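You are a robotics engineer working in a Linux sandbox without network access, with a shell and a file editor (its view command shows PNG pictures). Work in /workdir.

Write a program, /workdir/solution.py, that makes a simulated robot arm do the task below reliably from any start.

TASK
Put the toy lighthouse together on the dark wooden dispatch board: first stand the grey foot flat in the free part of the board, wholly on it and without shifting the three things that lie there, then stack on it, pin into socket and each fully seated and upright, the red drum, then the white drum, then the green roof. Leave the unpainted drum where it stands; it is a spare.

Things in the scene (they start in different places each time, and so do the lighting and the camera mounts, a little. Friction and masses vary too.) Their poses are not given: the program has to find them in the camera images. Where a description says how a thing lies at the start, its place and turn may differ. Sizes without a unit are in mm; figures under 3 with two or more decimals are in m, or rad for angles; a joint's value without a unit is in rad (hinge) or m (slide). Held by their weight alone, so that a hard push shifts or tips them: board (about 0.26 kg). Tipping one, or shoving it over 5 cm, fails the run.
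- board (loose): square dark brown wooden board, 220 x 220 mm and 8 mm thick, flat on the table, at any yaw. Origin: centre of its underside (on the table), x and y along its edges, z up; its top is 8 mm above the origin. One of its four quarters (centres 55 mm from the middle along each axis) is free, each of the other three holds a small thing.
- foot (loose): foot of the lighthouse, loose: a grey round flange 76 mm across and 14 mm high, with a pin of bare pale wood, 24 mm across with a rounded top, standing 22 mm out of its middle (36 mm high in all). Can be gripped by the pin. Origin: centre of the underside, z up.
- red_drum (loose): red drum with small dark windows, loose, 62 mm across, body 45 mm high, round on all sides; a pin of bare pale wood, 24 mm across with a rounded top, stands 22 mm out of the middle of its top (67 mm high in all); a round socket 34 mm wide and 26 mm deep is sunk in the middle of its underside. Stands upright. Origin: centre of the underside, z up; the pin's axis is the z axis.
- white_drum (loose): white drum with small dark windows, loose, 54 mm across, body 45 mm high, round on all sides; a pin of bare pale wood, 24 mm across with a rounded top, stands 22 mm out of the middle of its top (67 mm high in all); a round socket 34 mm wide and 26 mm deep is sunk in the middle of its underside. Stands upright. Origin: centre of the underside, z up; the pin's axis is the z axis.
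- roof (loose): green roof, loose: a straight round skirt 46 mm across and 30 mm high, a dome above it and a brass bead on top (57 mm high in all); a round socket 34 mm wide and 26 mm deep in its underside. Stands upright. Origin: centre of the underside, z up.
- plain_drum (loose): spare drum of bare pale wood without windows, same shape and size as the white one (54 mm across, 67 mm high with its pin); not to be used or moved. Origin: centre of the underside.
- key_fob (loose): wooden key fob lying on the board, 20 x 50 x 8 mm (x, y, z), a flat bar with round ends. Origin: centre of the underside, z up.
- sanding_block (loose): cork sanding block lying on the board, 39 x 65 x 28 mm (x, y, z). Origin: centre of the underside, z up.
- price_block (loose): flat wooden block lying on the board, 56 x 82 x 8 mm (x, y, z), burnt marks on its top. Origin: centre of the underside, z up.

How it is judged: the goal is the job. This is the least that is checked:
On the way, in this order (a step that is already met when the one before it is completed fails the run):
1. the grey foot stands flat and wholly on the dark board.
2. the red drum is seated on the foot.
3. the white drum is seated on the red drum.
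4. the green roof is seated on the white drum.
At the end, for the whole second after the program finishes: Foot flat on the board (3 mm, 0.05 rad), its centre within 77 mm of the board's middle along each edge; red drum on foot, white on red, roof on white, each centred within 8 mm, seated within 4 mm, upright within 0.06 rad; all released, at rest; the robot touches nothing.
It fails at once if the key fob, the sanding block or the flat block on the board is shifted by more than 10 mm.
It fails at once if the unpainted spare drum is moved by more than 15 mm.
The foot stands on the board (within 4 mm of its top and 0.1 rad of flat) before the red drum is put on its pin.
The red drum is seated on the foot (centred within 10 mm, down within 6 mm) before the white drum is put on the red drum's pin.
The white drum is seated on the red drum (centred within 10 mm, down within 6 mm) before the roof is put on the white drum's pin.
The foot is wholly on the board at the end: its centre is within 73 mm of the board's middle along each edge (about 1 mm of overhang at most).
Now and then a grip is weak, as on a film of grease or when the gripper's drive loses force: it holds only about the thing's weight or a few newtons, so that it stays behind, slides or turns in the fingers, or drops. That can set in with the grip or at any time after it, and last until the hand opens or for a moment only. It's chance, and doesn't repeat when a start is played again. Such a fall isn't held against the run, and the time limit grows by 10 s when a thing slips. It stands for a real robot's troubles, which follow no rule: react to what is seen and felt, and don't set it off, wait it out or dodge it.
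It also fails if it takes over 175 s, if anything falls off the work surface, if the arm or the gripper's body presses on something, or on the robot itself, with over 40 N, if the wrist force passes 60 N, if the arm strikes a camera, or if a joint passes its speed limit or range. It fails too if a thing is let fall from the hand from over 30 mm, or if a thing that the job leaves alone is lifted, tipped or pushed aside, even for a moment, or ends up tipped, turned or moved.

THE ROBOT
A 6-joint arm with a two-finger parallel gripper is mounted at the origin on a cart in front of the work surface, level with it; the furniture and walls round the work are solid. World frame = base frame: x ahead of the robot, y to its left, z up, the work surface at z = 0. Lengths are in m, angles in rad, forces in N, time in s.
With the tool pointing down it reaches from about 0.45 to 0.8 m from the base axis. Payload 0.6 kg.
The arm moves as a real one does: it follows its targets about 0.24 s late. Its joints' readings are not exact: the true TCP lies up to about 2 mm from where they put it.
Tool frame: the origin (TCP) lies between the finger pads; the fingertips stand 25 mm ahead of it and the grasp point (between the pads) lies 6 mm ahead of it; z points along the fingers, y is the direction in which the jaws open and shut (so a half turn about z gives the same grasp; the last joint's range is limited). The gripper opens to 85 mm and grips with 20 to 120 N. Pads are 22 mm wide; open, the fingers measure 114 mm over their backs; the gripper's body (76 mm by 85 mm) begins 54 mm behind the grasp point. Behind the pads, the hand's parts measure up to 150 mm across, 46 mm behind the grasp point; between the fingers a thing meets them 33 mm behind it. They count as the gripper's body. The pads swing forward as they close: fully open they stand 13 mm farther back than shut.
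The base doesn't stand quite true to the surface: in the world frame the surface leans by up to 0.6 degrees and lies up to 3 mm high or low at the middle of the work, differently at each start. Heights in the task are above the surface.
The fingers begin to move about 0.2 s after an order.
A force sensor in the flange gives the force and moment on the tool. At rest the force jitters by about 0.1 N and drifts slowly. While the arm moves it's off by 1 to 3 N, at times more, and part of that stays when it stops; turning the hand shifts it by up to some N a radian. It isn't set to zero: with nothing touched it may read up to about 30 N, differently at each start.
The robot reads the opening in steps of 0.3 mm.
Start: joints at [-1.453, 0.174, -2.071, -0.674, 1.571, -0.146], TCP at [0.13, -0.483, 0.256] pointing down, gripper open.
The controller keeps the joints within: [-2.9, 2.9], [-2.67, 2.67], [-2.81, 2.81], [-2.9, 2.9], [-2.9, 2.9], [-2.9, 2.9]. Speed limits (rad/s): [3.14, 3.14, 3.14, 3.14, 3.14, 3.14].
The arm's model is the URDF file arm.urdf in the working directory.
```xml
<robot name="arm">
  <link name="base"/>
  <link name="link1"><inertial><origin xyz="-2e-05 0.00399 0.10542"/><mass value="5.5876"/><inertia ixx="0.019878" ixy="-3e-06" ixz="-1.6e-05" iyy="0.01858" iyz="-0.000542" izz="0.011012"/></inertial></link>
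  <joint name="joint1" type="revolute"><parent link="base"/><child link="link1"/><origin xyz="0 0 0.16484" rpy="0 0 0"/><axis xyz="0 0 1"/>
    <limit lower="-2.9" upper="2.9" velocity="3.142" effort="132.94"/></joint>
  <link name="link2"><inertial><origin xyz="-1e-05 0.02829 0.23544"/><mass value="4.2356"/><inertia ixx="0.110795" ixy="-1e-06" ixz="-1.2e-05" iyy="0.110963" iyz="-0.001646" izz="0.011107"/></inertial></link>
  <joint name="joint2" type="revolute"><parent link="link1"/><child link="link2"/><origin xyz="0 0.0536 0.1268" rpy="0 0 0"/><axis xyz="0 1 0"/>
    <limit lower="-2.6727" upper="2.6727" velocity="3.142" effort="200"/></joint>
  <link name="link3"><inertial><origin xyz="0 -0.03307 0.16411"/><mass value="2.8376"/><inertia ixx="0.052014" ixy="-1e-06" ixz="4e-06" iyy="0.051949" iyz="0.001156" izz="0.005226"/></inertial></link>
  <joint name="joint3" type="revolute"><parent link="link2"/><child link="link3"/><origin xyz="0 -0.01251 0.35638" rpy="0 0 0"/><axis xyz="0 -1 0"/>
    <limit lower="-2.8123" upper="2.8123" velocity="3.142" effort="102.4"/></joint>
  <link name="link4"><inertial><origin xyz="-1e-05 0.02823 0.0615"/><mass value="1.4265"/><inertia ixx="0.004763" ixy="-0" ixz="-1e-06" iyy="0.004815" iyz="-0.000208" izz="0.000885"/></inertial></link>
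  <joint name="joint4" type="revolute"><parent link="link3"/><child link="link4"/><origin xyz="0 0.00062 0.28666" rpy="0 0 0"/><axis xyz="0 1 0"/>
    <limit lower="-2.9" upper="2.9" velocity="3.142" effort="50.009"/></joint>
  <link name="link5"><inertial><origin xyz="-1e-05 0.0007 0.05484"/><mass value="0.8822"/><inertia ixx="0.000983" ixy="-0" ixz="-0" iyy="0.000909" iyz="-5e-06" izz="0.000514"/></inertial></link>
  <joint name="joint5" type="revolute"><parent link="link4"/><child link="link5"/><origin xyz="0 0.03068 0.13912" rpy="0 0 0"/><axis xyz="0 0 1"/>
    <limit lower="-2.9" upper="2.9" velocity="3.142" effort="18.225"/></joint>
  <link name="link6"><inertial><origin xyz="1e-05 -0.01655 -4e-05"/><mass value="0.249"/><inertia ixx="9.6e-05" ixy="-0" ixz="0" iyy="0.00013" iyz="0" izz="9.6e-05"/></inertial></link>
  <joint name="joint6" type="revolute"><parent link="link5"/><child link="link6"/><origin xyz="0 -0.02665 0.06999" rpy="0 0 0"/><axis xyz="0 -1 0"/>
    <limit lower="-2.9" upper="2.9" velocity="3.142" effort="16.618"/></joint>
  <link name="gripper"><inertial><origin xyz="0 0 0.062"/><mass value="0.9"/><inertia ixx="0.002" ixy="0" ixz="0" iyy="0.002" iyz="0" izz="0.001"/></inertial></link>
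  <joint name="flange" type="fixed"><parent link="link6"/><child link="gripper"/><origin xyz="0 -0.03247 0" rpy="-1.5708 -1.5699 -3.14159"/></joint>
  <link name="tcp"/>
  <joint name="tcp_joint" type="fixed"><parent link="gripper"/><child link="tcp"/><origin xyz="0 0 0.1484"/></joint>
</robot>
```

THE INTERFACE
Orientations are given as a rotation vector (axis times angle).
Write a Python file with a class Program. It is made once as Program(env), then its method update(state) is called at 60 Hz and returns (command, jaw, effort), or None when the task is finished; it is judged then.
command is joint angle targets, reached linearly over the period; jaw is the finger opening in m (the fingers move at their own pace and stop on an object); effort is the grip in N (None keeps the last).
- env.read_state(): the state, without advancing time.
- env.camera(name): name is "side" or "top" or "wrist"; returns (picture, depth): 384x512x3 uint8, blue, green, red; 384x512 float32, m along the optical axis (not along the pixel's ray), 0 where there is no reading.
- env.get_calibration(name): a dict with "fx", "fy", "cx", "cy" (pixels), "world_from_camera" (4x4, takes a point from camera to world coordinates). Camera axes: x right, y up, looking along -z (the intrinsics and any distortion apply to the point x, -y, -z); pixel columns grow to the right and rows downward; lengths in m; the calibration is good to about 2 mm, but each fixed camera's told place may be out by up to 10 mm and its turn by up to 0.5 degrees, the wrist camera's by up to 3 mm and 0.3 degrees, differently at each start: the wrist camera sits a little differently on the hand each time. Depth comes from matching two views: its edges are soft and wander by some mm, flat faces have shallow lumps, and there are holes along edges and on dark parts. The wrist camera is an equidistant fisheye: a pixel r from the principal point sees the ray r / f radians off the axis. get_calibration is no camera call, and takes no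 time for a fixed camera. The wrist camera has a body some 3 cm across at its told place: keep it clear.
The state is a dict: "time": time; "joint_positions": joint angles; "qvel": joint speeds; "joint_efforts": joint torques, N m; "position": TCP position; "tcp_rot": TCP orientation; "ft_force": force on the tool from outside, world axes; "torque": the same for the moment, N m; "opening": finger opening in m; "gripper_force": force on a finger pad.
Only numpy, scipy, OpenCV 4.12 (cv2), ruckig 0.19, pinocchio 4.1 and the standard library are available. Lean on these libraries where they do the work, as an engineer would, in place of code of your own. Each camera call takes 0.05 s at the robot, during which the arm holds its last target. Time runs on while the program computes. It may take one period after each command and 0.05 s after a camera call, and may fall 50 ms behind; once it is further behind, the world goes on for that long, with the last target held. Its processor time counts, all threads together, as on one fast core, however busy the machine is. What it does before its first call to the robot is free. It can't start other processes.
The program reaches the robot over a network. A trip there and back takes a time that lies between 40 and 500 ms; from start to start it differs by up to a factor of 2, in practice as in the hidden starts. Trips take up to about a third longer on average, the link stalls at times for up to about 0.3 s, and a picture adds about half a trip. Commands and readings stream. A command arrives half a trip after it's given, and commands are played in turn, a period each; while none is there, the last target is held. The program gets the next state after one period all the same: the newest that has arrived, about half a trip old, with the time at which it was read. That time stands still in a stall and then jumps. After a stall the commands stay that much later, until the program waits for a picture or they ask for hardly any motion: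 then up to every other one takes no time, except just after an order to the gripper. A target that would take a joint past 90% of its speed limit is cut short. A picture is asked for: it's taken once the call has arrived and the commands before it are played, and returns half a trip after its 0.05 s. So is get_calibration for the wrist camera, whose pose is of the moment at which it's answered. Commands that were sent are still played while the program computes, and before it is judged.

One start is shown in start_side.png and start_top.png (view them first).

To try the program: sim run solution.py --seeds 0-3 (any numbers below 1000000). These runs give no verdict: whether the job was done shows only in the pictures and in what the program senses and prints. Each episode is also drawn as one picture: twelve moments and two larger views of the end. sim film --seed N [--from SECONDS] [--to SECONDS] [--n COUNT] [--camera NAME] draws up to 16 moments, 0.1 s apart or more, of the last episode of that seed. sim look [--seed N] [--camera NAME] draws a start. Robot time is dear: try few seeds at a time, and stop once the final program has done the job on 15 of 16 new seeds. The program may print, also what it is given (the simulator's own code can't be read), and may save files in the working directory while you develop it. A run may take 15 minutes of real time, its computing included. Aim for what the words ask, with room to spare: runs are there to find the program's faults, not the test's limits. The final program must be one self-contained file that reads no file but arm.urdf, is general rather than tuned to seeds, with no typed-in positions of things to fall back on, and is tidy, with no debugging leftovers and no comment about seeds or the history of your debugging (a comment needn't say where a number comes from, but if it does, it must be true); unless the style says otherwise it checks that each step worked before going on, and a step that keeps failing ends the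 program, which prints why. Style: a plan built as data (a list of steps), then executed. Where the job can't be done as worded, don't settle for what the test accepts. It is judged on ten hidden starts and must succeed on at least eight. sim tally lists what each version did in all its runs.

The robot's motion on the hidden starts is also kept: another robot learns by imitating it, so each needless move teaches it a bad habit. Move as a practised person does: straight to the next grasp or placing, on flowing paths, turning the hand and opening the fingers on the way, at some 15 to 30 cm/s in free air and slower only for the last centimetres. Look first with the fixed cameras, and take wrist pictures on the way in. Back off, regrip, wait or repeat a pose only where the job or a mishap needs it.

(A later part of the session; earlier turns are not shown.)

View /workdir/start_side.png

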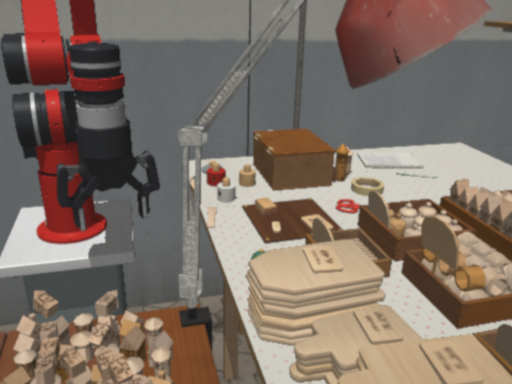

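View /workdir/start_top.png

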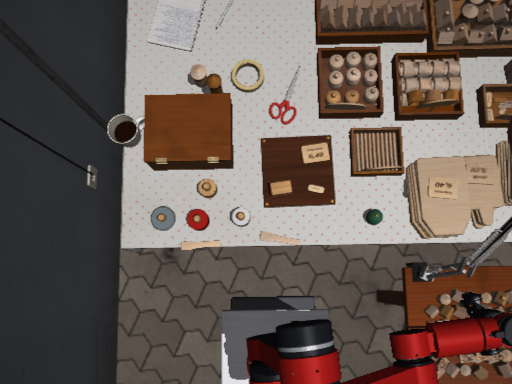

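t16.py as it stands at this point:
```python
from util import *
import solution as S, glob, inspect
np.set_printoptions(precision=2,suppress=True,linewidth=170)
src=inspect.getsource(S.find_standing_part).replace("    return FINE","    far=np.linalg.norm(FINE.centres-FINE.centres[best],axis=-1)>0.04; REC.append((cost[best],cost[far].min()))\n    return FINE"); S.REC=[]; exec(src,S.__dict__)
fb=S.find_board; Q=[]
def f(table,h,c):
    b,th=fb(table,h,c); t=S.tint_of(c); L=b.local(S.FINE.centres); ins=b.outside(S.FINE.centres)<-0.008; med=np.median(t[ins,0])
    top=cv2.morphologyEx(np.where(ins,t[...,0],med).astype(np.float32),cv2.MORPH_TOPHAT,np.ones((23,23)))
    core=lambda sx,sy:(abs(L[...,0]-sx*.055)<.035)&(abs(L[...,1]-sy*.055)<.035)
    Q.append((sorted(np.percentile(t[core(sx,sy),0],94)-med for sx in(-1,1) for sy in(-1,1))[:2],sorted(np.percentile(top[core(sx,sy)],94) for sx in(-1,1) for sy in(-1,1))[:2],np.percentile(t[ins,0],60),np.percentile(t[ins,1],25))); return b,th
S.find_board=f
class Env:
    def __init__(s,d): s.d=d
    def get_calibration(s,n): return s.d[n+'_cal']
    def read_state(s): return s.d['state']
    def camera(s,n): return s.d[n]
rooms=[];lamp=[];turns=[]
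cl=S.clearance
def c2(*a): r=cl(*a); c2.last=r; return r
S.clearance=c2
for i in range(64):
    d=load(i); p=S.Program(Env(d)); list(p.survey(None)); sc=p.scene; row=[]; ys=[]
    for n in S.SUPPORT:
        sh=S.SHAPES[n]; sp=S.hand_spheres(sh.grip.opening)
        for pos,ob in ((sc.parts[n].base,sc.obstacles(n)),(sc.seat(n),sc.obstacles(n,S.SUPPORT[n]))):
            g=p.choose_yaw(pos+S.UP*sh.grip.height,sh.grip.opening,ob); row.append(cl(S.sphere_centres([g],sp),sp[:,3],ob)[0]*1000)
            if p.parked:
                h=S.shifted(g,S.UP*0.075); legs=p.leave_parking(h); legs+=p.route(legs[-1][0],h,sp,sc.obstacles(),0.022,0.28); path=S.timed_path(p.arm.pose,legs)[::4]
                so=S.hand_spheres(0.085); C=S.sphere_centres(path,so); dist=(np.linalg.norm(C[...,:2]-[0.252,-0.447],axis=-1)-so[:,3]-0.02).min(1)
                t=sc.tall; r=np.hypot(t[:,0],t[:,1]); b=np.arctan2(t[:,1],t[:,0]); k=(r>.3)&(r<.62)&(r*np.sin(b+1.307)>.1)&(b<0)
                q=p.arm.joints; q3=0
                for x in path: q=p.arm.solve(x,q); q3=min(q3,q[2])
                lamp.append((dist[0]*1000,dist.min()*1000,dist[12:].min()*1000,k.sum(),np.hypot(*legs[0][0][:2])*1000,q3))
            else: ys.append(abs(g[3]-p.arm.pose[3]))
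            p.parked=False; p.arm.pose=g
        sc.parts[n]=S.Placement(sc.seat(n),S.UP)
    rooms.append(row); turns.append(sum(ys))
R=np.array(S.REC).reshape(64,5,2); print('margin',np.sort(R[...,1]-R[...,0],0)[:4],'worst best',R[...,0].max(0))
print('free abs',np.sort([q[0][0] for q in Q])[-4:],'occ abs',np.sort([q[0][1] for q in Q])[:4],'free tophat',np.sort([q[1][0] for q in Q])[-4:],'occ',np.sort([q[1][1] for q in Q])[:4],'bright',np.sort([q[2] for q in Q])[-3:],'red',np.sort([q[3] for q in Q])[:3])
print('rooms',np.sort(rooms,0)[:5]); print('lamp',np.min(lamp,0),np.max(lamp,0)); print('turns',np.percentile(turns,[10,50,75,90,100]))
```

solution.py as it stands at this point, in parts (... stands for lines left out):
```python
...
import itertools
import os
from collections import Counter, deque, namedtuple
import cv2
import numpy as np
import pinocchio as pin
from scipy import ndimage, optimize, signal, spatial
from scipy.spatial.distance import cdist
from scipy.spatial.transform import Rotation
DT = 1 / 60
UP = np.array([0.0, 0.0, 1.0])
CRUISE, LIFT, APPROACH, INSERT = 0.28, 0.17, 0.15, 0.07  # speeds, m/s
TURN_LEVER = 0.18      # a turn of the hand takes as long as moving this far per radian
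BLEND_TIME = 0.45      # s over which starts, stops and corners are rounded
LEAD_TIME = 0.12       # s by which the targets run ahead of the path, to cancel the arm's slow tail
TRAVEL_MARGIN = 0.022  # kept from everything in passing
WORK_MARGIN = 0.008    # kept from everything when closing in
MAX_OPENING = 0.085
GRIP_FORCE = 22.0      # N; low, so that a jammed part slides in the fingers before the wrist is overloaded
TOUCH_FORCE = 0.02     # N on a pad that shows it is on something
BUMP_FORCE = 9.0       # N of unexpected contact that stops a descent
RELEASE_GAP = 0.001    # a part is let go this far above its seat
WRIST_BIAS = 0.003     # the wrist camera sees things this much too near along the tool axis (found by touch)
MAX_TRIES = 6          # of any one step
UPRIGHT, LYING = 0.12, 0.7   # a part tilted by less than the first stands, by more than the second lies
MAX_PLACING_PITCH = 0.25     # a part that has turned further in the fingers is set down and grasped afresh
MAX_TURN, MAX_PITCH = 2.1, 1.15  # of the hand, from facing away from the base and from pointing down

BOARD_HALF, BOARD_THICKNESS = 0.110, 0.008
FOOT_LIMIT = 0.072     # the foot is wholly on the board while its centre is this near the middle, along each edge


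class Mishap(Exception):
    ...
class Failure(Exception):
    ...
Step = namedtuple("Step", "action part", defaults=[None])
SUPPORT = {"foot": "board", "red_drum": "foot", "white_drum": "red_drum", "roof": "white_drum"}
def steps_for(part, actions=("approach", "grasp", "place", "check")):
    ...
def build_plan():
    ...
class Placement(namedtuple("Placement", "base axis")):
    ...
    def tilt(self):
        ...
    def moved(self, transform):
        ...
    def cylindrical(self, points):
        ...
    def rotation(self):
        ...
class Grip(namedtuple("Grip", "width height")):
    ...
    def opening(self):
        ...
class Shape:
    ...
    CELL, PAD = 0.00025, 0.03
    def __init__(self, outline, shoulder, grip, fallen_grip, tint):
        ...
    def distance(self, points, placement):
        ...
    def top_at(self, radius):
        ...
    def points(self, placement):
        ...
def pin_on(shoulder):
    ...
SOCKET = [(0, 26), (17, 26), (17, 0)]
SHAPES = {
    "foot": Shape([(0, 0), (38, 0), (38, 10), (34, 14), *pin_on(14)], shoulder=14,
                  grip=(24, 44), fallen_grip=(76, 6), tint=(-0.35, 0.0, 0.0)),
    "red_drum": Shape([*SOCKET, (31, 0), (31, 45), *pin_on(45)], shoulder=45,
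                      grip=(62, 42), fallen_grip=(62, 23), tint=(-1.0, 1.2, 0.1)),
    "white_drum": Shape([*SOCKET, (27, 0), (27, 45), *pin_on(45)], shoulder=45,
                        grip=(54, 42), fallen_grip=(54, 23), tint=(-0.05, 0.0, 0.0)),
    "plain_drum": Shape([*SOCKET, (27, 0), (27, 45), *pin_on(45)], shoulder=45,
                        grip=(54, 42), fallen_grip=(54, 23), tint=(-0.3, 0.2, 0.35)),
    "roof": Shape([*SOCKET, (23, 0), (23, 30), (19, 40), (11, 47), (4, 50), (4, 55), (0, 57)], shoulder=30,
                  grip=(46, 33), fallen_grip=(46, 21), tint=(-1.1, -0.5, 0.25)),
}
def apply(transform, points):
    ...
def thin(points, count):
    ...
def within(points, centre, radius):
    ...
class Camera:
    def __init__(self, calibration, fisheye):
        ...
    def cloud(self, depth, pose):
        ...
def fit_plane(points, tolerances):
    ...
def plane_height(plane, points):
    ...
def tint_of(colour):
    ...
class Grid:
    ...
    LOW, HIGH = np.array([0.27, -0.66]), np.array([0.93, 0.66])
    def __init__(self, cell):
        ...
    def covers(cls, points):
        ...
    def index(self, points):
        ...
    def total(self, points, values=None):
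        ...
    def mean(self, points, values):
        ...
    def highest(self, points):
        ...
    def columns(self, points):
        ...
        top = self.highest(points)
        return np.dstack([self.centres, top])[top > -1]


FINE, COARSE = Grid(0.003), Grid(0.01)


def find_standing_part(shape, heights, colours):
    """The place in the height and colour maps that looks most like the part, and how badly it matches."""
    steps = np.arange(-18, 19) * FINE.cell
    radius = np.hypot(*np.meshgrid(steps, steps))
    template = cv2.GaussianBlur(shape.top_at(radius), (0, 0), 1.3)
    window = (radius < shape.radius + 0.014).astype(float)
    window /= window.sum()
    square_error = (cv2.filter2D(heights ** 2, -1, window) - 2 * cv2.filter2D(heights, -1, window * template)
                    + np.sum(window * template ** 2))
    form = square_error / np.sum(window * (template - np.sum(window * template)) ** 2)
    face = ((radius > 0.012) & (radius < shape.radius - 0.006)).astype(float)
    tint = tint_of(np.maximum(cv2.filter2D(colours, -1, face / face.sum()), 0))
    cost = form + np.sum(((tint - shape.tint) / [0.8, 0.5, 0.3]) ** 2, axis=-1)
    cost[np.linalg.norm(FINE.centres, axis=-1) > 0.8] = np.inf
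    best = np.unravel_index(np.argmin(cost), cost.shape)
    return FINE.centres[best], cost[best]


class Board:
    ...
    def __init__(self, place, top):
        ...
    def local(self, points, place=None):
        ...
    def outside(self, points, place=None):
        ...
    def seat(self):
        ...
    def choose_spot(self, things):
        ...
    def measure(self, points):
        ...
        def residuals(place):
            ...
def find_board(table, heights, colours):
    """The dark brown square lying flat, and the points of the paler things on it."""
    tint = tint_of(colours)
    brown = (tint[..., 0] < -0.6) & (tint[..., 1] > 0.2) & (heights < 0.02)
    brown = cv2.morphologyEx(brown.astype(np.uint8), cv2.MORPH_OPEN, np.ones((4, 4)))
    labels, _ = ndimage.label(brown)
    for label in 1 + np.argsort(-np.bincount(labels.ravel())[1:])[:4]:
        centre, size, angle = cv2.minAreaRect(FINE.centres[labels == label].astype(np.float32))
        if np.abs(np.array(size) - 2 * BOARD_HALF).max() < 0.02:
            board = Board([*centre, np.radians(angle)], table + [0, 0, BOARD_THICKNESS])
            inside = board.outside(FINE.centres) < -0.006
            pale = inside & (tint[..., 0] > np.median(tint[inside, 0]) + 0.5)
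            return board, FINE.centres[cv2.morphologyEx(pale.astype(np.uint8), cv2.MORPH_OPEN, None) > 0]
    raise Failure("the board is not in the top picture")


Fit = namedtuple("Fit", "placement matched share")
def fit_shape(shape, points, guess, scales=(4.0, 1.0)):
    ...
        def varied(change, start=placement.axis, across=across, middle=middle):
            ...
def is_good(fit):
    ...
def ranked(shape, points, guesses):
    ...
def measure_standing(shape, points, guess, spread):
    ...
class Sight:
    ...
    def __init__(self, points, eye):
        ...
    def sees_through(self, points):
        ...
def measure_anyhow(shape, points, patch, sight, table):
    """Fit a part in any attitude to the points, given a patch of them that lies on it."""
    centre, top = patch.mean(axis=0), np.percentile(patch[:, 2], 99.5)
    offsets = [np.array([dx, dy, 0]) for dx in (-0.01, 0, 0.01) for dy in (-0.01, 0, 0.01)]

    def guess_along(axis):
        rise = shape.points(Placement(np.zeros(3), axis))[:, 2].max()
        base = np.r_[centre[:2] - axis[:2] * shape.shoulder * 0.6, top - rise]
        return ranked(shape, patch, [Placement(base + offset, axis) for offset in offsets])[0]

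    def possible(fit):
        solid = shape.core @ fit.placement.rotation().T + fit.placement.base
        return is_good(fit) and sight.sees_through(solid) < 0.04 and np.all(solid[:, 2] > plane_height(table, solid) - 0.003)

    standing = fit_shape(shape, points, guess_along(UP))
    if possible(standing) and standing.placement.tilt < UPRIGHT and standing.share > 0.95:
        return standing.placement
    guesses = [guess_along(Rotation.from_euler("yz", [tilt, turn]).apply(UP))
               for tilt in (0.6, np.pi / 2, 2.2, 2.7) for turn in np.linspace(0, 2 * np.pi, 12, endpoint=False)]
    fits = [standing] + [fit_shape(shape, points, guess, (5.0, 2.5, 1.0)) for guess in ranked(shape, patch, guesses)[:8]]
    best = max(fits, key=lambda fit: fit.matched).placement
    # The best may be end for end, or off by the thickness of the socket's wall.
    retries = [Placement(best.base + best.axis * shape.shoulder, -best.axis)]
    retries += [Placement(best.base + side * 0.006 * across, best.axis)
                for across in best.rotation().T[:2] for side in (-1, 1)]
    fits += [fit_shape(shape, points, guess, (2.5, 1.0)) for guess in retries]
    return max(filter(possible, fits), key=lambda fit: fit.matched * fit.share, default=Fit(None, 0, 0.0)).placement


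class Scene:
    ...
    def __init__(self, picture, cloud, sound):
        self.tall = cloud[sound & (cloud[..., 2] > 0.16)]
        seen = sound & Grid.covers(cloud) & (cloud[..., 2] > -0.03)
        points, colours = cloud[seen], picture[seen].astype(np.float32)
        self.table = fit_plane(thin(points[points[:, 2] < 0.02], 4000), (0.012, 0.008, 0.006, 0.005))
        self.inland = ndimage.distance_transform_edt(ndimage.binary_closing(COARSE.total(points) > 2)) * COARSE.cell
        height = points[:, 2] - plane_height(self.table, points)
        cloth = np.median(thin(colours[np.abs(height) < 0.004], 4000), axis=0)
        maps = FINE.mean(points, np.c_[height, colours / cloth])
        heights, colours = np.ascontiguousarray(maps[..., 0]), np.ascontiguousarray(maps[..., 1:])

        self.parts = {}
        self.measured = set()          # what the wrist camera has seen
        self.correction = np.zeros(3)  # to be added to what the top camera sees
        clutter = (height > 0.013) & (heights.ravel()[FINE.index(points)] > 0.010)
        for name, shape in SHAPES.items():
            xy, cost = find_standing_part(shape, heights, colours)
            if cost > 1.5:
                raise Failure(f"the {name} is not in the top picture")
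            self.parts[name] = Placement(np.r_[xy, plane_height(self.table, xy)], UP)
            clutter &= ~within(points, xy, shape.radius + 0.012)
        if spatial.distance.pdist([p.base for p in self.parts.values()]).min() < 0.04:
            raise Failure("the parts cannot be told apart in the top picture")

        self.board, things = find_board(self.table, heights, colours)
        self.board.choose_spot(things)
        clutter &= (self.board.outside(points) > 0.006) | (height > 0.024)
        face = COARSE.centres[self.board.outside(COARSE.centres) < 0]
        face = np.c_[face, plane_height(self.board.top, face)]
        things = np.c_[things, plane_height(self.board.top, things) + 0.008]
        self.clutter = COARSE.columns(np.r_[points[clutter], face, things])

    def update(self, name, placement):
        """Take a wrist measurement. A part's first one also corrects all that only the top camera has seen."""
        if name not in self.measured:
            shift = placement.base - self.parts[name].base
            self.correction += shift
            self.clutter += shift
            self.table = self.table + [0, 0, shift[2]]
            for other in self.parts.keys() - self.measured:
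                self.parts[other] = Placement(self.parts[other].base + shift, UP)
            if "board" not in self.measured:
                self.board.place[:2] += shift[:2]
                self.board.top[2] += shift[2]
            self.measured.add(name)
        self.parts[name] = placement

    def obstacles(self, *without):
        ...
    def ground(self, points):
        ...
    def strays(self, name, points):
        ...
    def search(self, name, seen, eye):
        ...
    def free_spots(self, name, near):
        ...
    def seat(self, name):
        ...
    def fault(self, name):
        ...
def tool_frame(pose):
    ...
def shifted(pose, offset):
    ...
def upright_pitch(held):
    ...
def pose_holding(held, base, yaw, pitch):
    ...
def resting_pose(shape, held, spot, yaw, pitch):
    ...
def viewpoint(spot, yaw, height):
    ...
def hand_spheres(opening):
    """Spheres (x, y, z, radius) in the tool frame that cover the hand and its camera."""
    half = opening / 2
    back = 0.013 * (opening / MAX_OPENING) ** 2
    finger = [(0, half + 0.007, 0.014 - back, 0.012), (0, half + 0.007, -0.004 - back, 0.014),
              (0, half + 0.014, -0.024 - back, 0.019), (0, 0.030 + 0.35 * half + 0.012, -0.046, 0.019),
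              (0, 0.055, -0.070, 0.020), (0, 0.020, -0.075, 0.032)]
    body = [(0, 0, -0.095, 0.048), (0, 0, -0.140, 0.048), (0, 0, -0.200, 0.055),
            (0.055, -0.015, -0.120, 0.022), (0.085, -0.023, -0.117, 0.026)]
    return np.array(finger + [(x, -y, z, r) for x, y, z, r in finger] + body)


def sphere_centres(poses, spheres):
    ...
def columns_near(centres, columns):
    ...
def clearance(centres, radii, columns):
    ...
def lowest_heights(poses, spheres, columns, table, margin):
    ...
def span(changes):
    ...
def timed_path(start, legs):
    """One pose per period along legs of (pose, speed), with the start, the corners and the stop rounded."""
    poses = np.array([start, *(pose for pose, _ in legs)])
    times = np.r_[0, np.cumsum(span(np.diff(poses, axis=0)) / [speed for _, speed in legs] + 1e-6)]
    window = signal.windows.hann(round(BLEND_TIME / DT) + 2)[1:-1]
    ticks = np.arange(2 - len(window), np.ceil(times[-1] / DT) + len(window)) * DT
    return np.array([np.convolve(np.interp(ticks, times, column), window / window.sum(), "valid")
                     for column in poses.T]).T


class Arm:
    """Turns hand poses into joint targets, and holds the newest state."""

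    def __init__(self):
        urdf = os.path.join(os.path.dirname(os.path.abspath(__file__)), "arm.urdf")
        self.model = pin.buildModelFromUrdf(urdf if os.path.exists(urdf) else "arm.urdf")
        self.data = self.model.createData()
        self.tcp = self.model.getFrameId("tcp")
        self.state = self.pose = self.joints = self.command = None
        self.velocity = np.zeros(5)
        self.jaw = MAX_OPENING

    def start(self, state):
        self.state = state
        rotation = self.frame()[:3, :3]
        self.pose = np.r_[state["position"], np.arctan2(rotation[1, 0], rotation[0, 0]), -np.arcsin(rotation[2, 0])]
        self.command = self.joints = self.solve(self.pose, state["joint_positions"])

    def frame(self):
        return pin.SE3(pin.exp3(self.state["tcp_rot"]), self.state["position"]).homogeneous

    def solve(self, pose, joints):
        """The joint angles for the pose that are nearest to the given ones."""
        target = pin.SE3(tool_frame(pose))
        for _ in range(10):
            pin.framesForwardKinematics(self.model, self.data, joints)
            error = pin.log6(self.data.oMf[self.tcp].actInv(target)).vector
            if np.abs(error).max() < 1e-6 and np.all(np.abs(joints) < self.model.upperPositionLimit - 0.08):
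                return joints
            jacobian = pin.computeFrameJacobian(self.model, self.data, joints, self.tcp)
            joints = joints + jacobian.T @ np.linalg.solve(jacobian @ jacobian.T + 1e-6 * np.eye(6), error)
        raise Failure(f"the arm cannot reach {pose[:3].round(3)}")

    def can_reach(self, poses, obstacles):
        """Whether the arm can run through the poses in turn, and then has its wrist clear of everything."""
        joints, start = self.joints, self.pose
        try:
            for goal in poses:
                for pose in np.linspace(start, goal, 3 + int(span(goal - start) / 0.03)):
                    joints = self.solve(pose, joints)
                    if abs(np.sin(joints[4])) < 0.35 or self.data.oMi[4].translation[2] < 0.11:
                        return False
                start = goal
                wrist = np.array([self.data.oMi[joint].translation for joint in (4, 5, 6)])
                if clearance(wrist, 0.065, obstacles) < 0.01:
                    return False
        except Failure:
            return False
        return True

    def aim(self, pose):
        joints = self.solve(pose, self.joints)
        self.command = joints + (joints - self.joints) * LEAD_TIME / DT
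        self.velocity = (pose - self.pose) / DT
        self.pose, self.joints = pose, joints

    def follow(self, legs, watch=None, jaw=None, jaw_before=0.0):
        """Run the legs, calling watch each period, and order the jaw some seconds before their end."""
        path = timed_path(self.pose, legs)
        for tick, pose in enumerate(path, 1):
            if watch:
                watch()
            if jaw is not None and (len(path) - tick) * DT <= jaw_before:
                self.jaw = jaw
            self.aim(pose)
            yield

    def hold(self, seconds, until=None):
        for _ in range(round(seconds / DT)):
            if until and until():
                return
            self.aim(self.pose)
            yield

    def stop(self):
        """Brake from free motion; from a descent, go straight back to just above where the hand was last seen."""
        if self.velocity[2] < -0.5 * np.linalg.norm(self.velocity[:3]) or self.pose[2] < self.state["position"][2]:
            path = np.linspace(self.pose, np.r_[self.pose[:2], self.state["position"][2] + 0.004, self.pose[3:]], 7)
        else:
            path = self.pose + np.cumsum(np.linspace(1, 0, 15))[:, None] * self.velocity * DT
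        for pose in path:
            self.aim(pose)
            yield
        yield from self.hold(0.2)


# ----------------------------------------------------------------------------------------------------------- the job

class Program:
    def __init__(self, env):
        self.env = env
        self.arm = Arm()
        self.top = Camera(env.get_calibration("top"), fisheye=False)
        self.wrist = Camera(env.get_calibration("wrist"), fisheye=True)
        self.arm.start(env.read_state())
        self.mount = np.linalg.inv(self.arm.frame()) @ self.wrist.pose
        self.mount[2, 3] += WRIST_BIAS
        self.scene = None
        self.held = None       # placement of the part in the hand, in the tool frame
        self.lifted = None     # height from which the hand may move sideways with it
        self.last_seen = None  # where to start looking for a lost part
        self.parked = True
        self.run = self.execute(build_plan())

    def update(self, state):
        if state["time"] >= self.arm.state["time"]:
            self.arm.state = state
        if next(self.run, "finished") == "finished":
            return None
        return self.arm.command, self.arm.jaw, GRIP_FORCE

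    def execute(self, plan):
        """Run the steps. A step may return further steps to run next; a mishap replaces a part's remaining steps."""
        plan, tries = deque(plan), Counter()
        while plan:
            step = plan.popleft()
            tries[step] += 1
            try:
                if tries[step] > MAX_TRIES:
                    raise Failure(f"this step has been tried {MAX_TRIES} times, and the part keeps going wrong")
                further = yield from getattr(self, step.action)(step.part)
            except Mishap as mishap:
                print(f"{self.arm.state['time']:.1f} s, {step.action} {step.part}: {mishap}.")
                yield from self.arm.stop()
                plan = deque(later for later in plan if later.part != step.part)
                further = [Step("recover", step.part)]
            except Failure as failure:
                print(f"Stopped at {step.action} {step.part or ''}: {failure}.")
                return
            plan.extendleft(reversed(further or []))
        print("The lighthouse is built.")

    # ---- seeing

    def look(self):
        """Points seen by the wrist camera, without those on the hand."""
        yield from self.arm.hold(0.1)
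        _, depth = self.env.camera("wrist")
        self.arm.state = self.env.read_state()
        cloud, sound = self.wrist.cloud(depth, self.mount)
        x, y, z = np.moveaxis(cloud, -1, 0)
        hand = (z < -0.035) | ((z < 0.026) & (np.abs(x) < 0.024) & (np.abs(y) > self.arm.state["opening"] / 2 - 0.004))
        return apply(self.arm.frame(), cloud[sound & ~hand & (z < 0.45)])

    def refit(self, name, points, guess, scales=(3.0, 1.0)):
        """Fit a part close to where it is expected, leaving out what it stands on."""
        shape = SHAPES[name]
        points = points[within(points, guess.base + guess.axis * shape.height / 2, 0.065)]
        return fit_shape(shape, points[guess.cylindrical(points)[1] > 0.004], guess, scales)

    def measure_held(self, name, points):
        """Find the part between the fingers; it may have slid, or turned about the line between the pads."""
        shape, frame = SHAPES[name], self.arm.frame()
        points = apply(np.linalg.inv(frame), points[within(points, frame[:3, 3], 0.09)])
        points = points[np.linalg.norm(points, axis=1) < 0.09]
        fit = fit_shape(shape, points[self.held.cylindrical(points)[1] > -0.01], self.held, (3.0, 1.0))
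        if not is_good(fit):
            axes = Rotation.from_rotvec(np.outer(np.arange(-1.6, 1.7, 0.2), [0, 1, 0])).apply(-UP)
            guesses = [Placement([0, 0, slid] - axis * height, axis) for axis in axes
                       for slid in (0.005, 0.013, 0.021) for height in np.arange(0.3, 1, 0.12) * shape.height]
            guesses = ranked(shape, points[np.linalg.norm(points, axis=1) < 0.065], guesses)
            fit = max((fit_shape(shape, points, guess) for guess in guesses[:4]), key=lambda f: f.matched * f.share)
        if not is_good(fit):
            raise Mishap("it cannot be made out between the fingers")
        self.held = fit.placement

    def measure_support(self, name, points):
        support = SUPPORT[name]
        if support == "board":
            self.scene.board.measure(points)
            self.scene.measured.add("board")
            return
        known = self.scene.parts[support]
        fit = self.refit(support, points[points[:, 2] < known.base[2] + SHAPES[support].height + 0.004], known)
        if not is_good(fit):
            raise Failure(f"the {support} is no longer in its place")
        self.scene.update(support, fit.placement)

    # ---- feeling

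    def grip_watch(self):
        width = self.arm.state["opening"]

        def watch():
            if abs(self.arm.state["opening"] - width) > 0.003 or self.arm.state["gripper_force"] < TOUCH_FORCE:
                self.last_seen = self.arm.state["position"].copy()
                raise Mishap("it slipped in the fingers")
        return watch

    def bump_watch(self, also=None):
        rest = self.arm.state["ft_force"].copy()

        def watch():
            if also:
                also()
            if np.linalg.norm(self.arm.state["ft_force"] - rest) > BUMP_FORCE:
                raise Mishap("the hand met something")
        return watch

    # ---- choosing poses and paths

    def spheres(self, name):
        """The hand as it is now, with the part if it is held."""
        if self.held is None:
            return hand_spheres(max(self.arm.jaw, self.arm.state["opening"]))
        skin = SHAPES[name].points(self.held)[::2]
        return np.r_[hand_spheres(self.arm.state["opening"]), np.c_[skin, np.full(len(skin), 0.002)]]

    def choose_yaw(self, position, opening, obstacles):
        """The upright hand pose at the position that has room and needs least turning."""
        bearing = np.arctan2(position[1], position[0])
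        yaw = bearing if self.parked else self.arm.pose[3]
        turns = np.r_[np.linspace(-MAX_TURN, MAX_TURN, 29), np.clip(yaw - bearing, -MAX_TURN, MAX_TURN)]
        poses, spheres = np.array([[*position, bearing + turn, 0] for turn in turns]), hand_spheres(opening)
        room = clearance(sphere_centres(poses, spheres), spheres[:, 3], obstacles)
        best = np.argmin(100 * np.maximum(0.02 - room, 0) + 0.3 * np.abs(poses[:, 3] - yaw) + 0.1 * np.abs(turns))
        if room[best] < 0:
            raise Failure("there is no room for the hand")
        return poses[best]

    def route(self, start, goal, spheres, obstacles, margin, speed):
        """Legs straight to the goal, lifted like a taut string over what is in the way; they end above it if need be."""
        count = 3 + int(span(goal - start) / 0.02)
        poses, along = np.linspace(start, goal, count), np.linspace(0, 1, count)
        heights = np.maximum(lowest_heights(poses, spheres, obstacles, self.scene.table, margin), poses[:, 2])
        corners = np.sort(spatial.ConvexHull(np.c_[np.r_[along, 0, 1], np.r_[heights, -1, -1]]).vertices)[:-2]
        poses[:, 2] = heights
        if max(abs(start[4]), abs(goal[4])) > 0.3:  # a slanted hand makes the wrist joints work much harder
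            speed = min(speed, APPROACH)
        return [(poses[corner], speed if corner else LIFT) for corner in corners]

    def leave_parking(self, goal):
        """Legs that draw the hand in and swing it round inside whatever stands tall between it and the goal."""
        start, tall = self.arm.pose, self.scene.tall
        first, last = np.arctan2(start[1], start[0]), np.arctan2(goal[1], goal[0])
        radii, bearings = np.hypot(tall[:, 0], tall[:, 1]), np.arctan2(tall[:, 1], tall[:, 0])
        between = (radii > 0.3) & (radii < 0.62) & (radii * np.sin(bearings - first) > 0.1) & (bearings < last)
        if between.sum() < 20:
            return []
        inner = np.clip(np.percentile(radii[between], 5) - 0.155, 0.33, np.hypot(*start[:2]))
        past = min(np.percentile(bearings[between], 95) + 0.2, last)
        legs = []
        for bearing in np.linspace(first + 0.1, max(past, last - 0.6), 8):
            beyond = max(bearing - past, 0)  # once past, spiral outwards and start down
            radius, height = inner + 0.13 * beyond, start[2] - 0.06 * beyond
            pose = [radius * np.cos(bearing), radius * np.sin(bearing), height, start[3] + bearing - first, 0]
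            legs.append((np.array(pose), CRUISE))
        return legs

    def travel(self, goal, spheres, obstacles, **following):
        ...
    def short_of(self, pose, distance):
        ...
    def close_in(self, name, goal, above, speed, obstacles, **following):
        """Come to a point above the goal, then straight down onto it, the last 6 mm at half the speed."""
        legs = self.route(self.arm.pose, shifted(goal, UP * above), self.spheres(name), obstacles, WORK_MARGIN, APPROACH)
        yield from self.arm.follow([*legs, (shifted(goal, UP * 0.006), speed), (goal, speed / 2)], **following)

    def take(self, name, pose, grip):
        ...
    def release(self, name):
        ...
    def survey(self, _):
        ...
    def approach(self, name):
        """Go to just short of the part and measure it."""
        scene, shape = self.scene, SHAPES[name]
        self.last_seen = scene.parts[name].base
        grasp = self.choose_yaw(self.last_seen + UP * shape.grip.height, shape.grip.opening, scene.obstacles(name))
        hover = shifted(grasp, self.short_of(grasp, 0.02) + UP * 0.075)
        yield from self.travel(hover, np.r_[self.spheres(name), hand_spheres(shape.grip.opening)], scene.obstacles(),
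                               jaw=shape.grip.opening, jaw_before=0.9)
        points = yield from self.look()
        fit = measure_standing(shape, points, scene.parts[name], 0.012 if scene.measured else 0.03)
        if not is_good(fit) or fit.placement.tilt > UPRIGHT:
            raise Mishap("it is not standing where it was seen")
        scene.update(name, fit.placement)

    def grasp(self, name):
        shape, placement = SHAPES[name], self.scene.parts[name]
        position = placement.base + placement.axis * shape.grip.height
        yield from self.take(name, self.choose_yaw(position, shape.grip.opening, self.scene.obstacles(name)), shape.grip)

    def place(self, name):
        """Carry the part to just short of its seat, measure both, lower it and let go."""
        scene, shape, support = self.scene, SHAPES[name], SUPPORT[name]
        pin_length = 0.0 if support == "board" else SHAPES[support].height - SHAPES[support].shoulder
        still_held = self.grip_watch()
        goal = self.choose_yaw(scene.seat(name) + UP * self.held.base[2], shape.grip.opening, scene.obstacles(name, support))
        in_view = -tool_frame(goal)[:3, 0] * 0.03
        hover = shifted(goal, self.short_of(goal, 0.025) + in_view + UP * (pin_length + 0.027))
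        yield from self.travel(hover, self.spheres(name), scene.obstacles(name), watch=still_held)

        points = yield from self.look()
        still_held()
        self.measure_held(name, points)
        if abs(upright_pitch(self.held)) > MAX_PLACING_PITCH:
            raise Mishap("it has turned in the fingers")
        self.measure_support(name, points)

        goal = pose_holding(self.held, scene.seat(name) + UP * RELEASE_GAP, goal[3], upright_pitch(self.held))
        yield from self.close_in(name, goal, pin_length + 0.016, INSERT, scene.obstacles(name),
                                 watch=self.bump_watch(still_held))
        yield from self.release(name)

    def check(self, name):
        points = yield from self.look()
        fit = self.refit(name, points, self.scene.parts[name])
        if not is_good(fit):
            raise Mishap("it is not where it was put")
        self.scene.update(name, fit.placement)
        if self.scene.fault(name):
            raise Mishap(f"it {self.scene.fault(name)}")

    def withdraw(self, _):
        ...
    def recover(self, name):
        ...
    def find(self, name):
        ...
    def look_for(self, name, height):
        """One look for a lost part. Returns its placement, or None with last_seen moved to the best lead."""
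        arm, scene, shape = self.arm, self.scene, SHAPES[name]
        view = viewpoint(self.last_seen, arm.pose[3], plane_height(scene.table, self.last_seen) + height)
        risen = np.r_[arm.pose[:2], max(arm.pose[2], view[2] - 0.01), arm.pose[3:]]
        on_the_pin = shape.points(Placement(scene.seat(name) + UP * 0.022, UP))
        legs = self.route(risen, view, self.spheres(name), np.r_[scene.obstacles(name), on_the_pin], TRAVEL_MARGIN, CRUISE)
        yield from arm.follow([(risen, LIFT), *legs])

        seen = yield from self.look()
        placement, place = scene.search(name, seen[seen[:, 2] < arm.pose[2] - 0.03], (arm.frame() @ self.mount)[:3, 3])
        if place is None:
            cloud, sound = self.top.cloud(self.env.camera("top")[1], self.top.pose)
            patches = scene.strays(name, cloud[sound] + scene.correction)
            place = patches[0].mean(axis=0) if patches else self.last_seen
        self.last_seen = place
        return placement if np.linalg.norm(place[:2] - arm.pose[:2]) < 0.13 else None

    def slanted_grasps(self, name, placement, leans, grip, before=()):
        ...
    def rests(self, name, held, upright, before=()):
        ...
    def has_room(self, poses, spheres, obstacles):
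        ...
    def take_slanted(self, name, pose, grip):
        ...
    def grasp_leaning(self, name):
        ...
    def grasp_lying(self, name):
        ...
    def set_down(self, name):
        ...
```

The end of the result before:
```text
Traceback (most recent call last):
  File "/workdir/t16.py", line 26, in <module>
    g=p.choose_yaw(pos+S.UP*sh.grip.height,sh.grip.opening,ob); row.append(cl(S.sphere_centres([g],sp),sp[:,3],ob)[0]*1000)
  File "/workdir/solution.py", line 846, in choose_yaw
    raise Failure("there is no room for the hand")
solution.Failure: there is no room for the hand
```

```bash
cd /workdir; python3 - <<'E'
s=open('t16.py').read()
s=s.replace("            g=p.choose_yaw(pos+S.UP*sh.grip.height,sh.grip.opening,ob); row","            try: g=p.choose_yaw(pos+S.UP*sh.grip.height,sh.grip.opening,ob)\n            except S.Failure: print('NOROOM',i,n,pos*1000,(c2.last*1000).round(0))\n            if c2.last.max()<0.007: print('tight',i,n,pos*1000,c2.last.max()*1000)\n            row")
open('t16.py','w').write(s)
E
python3 t16.py
```

```text
tight 11 roof [502.5  253.5   -1.77] 3.236708822279402
NOROOM 17 roof [523.5  220.5   -6.75] [-16. -15. -15. -17. -18. -13. -10.  -8.  -7.  -8.  -6.  -6.  -6.  -6.  -6.  -3.  -4. -10. -13. -17. -18. -16. -15. -15. -17. -17. -13.  -7.  -1.  -5.]
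tight 17 roof [523.5  220.5   -6.75] -1.4691410470949982
tight 25 white_drum [520.5  136.5    4.27] 6.267385154485171
tight 26 roof [520.5  307.5   -0.08] 6.557309317817346
tight 30 roof [508.5  136.5    1.72] 1.8128151458749255
tight 47 roof [526.5  148.5    6.32] 0.08914421388988777
tight 56 roof [511.5  301.5    5.67] 5.623064318399602
tight 57 white_drum [520.5  154.5    0.12] 2.8406966543910865
margin [[0.63 2.62 0.56 0.15 2.15]
 [0.63 3.46 0.6  0.18 2.36]
 [0.77 3.53 0.62 0.23 2.36]
 [0.79 3.55 0.65 0.24 2.37]] worst best [0.68 0.7  0.38 0.42 0.54]
free abs [0.09 0.11 0.12 0.15] occ abs [0.69 0.7  0.71 0.72] free tophat [0.15 0.17 0.21 0.32] occ [0.7  0.71 0.73 0.75] bright [-0.9  -0.87 -0.86] red [0.27 0.28 0.28]
rooms [[ 8.85 21.71  5.25 23.73  2.84 44.56  0.09 49.14]
 [12.23 21.79  7.02 27.48  5.46 50.19  1.81 49.14]
 [15.2  21.8  10.7  28.61  5.67 60.23  2.88 49.14]
 [16.96 21.86 14.99 31.86  7.07 60.67  3.09 49.14]
 [17.46 21.88 16.79 33.38  7.12 60.67  4.32 49.14]]
lamp [ 30.61   2.67   2.67 238.   330.    -2.56] [ 31.26  29.84  49.14 465.   380.23  -2.43]
turns [0.   0.32 0.97 2.03 4.56]
```

```bash
cd /workdir; python3 - <<'E'
exec(open('ed.py').read())
# survey: exclusive assignment, obstacles from the smoothed height map
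rep('''def find_standing_part(shape, heights, colours):
    """The place in the height and colour maps that looks most like the part, and how badly it matches."""''','''def find_standing_part(shape, heights, colours, allowed):
    """The allowed place in the height and colour maps that looks most like the part, and how badly it matches."""''')
rep("[0.8, 0.5, 0.3]","[1.1, 0.5, 0.25]")
rep("    cost[np.linalg.norm(FINE.centres, axis=-1) > 0.8] = np.inf\n","    cost[~allowed] = np.inf\n")
between("        clutter = (height > 0.013)","    def update(self, name",'''        allowed, clutter = np.linalg.norm(FINE.centres, axis=-1) < 0.8, heights > 0.011
        for name, shape in SHAPES.items():
            xy, cost = find_standing_part(shape, heights, colours, allowed)
            if cost > 1.5:
                raise Failure(f"the {name} is not in the top picture")
            self.parts[name] = Placement(np.r_[xy, plane_height(self.table, xy)], UP)
            elsewhere = np.linalg.norm(FINE.centres - xy, axis=-1) > shape.radius + 0.012
            allowed, clutter = allowed & elsewhere, clutter & elsewhere

        self.board, things = find_board(self.table, heights, colours)
        self.board.choose_spot(FINE.centres[things])
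        on_board = self.board.outside(FINE.centres) < 0.003
        flat = on_board & (heights < 0.022)  # too low for the top camera to measure
        heights = np.where(flat, BOARD_THICKNESS * np.where(things, 2, 1), heights)
        surface = np.dstack([FINE.centres, plane_height(self.table, FINE.centres) + heights])
        self.clutter = COARSE.columns(surface[clutter | on_board])

''')
rep("and the points of the paler things on it","and a mask of the paler things on it")
rep("return board, FINE.centres[cv2.morphologyEx(pale.astype(np.uint8), cv2.MORPH_OPEN, None) > 0]","return board, cv2.morphologyEx(pale.astype(np.uint8), cv2.MORPH_OPEN, None) > 0")
rep("np.median(tint[inside, 0]) + 0.5)","np.median(tint[inside, 0]) + 0.42)")
rep("(tint[..., 0] < -0.6) & (tint[..., 1] > 0.2)","(tint[..., 0] < -0.55) & (tint[..., 1] > 0.15)")
rep("(0.085, -0.023, -0.117, 0.026)","(0.085, -0.023, -0.117, 0.023)")
rep("(0, 0.030 + 0.35 * half + 0.012, -0.046, 0.019)","(0, 0.042 + 0.35 * half, -0.046, 0.019)")

# the hand may lean back a little to keep its camera off something tall
between("    def choose_yaw(self","    def route(",'''    def choose_pose(self, position, opening, obstacles, pitches=(0.0, LEAN_BACK)):
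        """The hand pose at the position that has room and needs least turning and leaning."""
        bearing = np.arctan2(position[1], position[0])
        yaw = bearing if self.parked else self.arm.pose[3]
        turns = np.r_[np.linspace(-MAX_TURN, MAX_TURN, 33), np.clip(yaw - bearing, -MAX_TURN, MAX_TURN)]
        poses = np.array([[*position, bearing + turn, pitch] for turn in turns for pitch in pitches])
        spheres = hand_spheres(opening)
        room = clearance(sphere_centres(poses, spheres), spheres[:, 3], obstacles)
        cost = (100 * np.maximum(0.018 - room, 0) + 0.3 * np.abs(poses[:, 3] - yaw)
                + 0.1 * np.abs(poses[:, 3] - bearing) + np.abs(poses[:, 4]) + np.abs(poses[:, 4] - self.arm.pose[4]) / 2)
        best = np.argmin(cost)
        if room[best] < 0:
            raise Failure("there is no room for the hand")
        return poses[best]

''')
s=s.replace("self.choose_yaw(","self.choose_pose(")
rep("MAX_PLACING_PITCH = 0.25 ","LEAN_BACK = -0.18            # pitch that lifts the wrist camera clear of something tall\nMAX_PLACING_PITCH = 0.32 ")
rep("MAX_TURN, MAX_PITCH = 2.1, 1.15","MAX_TURN, MAX_PITCH = 2.4, 1.15")
rep('''        goal = self.choose_pose(scene.seat(name) + UP * self.held.base[2], shape.grip.opening, scene.obstacles(name, support))
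''','''        goal = self.choose_pose(scene.seat(name) + UP * self.held.base[2], shape.grip.opening,
                                scene.obstacles(name, support), [upright_pitch(self.held)])
''')
rep("        in_view = -tool_frame(goal)[:3, 0] * 0.03\n","        in_view = -0.03 * np.array([np.cos(goal[3]), np.sin(goal[3]), 0])  # so that the part does not hide its seat\n")
rep('''        position = placement.base + placement.axis * shape.grip.height
        yield from self.take(name, self.choose_pose(position, shape.grip.opening, self.scene.obstacles(name)), shape.grip)
''','''        position = placement.base + placement.axis * shape.grip.height
        pose = self.choose_pose(position, shape.grip.opening, self.scene.obstacles(name))
        yield from self.take(name, pose, shape.grip)
''')
rep("        scene.update(name, fit.placement)\n\n    def grasp(","        scene.update(name, fit.placement)\n\n    def grasp(")

# lamp
rep("np.percentile(radii[between], 5) - 0.155, 0.33, np.hypot(*start[:2]))","np.percentile(radii[between], 1) - 0.18, 0.33, np.hypot(*start[:2]))")
rep("np.percentile(bearings[between], 95) + 0.2","np.percentile(bearings[between], 95) + 0.25")

# bump guard, braking, support, urdf
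between("    def bump_watch(self","    # ---- choosing",'''    def bump_watch(self, also=None):
        """A watch for contact. Turning the hand shifts the force reading, which is allowed for."""
        rest, turned_from = self.arm.state["ft_force"].copy(), self.arm.pose[3:].copy()

        def watch():
            if also:
                also()
            limit = BUMP_FORCE * (1 + np.abs(self.arm.pose[3:] - turned_from).sum())
            if np.linalg.norm(self.arm.state["ft_force"] - rest) > limit:
                raise Mishap("the hand met something")
        return watch

''')
between("    def stop(self)","        for pose in path:\n            self.aim(pose)\n            yield\n        yield from self.hold(0.2)",'''    def stop(self):
        """Brake; if on the way down, go straight back up to just above where the hand was last seen."""
        path = self.pose + np.cumsum(np.linspace(1, 0, 15))[:, None] * self.velocity * DT
        if self.pose[2] < self.state["position"][2]:
            path[:, 2] = np.interp(range(1, 16), [0, 6], [self.pose[2], self.state["position"][2] + 0.004])
''')
rep('''        urdf = os.path.join(os.path.dirname(os.path.abspath(__file__)), "arm.urdf")
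        self.model = pin.buildModelFromUrdf(urdf if os.path.exists(urdf) else "arm.urdf")
''','''        self.model = pin.buildModelFromUrdf("arm.urdf")
''')
rep("import os\n","")
rep('''        fit = self.refit(support, points[points[:, 2] < known.base[2] + SHAPES[support].height + 0.004], known)
        if not is_good(fit):
''','''        points = points[points[:, 2] < known.base[2] + SHAPES[support].height + 0.004]
        fit = self.refit(support, points, known)
        if not is_good(fit):
            fit = self.refit(support, points, known, (6.0, 3.0, 1.0))
        if not is_good(fit) or np.linalg.norm(fit.placement.base - known.base) > 0.014 or fit.placement.tilt > UPRIGHT:
''')
# long lines
rep('''        return is_good(fit) and sight.sees_through(solid) < 0.04 and np.all(solid[:, 2] > plane_height(table, solid) - 0.003)
''','''        sunk = np.any(solid[:, 2] < plane_height(table, solid) - 0.003)
        return is_good(fit) and not sunk and sight.sees_through(solid) < 0.04
''')
rep('''    fits = [standing] + [fit_shape(shape, points, guess, (5.0, 2.5, 1.0)) for guess in ranked(shape, patch, guesses)[:8]]
''','''    fits = [standing]
    fits += [fit_shape(shape, points, guess, (5.0, 2.5, 1.0)) for guess in ranked(shape, patch, guesses)[:8]]
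''')
rep("lifted like a taut string over what is in the way; they end above it if need be.","lifted like a taut string over what is in the way, at the ends too.")
rep('''        legs = self.route(self.arm.pose, shifted(goal, UP * above), self.spheres(name), obstacles, WORK_MARGIN, APPROACH)
''','''        entry = shifted(goal, UP * above)
        legs = self.route(self.arm.pose, entry, self.spheres(name), obstacles, WORK_MARGIN, APPROACH)
''')
rep('''        legs = self.route(risen, view, self.spheres(name), np.r_[scene.obstacles(name), on_the_pin], TRAVEL_MARGIN, CRUISE)
''','''        obstacles = np.r_[scene.obstacles(name), on_the_pin]
        legs = self.route(risen, view, self.spheres(name), obstacles, TRAVEL_MARGIN, CRUISE)
''')
rep('''                + 0.1 * np.abs(poses[:, 3] - bearing) + np.abs(poses[:, 4]) + np.abs(poses[:, 4] - self.arm.pose[4]) / 2)
''','''                + 0.1 * np.abs(poses[:, 3] - bearing) + 1.2 * np.abs(poses[:, 4]))
''')
save()
t=open('t16.py').read()
t=t.replace("p.choose_yaw(pos+S.UP*sh.grip.height,sh.grip.opening,ob)","p.choose_pose(pos+S.UP*sh.grip.height,sh.grip.opening,ob,*([[g[4]]] if pos is not sc.parts[n].base else []))").replace("else: ys.append(abs(g[3]-p.arm.pose[3]))","else: ys.append(abs(g[3]-p.arm.pose[3]))\n            if g[4] and pos is sc.parts[n].base: print('lean',i,n,pos*1000,g[3:],'%.0f'%row[-1])").replace("print('lamp',","print(np.array(lamp)[np.argsort(np.array(lamp)[:,1])[:4]]); print('lamp',")
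open('t16.py','w').write(t)
E
awk 'length>120{print FILENAME":"NR}' solution.py; python3 t16.py
```

```text
lean 0 roof [526.5  244.5    7.11] [ 0.51 -0.18] 20
lean 2 white_drum [532.5  358.5    3.99] [-0.52 -0.18] 22
lean 3 red_drum [505.5  136.5   -2.77] [-0.58 -0.18] 19
lean 5 roof [517.5  205.5   -5.03] [ 0.53 -0.18] 20
lean 6 roof [508.5  283.5   -0.84] [ 0.5  -0.18] 27
lean 10 white_drum [520.5  310.5   -0.43] [ 0.57 -0.18] 22
lean 11 roof [502.5  253.5   -1.77] [ 0.04 -0.18] 18
lean 15 red_drum [505.5  172.5    5.28] [-0.62 -0.18] 23
lean 17 roof [523.5  220.5   -6.75] [ 0.4  -0.18] 18
lean 23 roof [514.5  223.5    4.91] [-0.77 -0.18] 20
lean 24 red_drum [496.5  274.5   -3.03] [ 0.51 -0.18] 21
lean 25 white_drum [520.5  136.5    4.27] [-0.49 -0.18] 20
lean 26 roof [520.5  307.5   -0.08] [-0.37 -0.18] 17
lean 28 roof [496.5 316.5   3.6] [-0.58 -0.18] 28
lean 29 red_drum [505.5  208.5    4.87] [-0.48 -0.18] 33
lean 30 roof [508.5  136.5    1.72] [ 0.11 -0.18] 17
lean 47 roof [526.5  148.5    6.32] [ 0.57 -0.18] 19
lean 50 red_drum [514.5  202.5   -3.36] [ 0.37 -0.18] 22
lean 52 white_drum [523.5  205.5    1.87] [-0.53 -0.18] 22
lean 56 roof [511.5  301.5    5.67] [ 0.53 -0.18] 21
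lean 57 white_drum [520.5  154.5    0.12] [-0.16 -0.18] 22
lean 63 white_drum [523.5  100.5    9.12] [ 0.34 -0.18] 18
margin [[0.61 2.51 0.49 0.09 2.23]
 [0.74 3.34 0.67 0.24 2.29]
 [0.78 3.38 0.7  0.24 2.3 ]
 [0.81 3.55 0.7  0.25 2.4 ]] worst best [0.6  0.67 0.24 0.35 0.54]
free abs [0.09 0.11 0.12 0.15] occ abs [0.69 0.7  0.71 0.72] free tophat [0.15 0.17 0.21 0.31] occ [0.7  0.71 0.73 0.75] bright [-0.9  -0.87 -0.86] red [0.27 0.27 0.28]
rooms [[16.4  21.65 17.82 26.19 17.48 51.4  16.63 49.14]
 [17.48 21.77 18.01 31.29 17.92 51.47 17.17 49.14]
 [18.01 21.89 18.01 31.68 17.97 54.93 17.53 49.14]
 [18.2  21.9  18.31 35.48 18.28 60.67 17.77 49.14]
 [18.25 21.94 18.46 35.86 18.35 60.67 17.87 49.14]]
[[ 30.72  29.6   47.01 325.   337.39  -2.53]
 [ 30.61  29.61  52.5  382.   330.    -2.55]
 [ 30.61  29.62  52.32 406.   330.    -2.55]
 [ 30.61  29.62  52.48 358.   330.    -2.55]]
lamp [ 30.61  29.6   47.01 238.   330.    -2.59] [ 31.26  29.84  52.55 465.   337.39  -2.53]
turns [0.   0.15 0.35 0.63 1.23]
```

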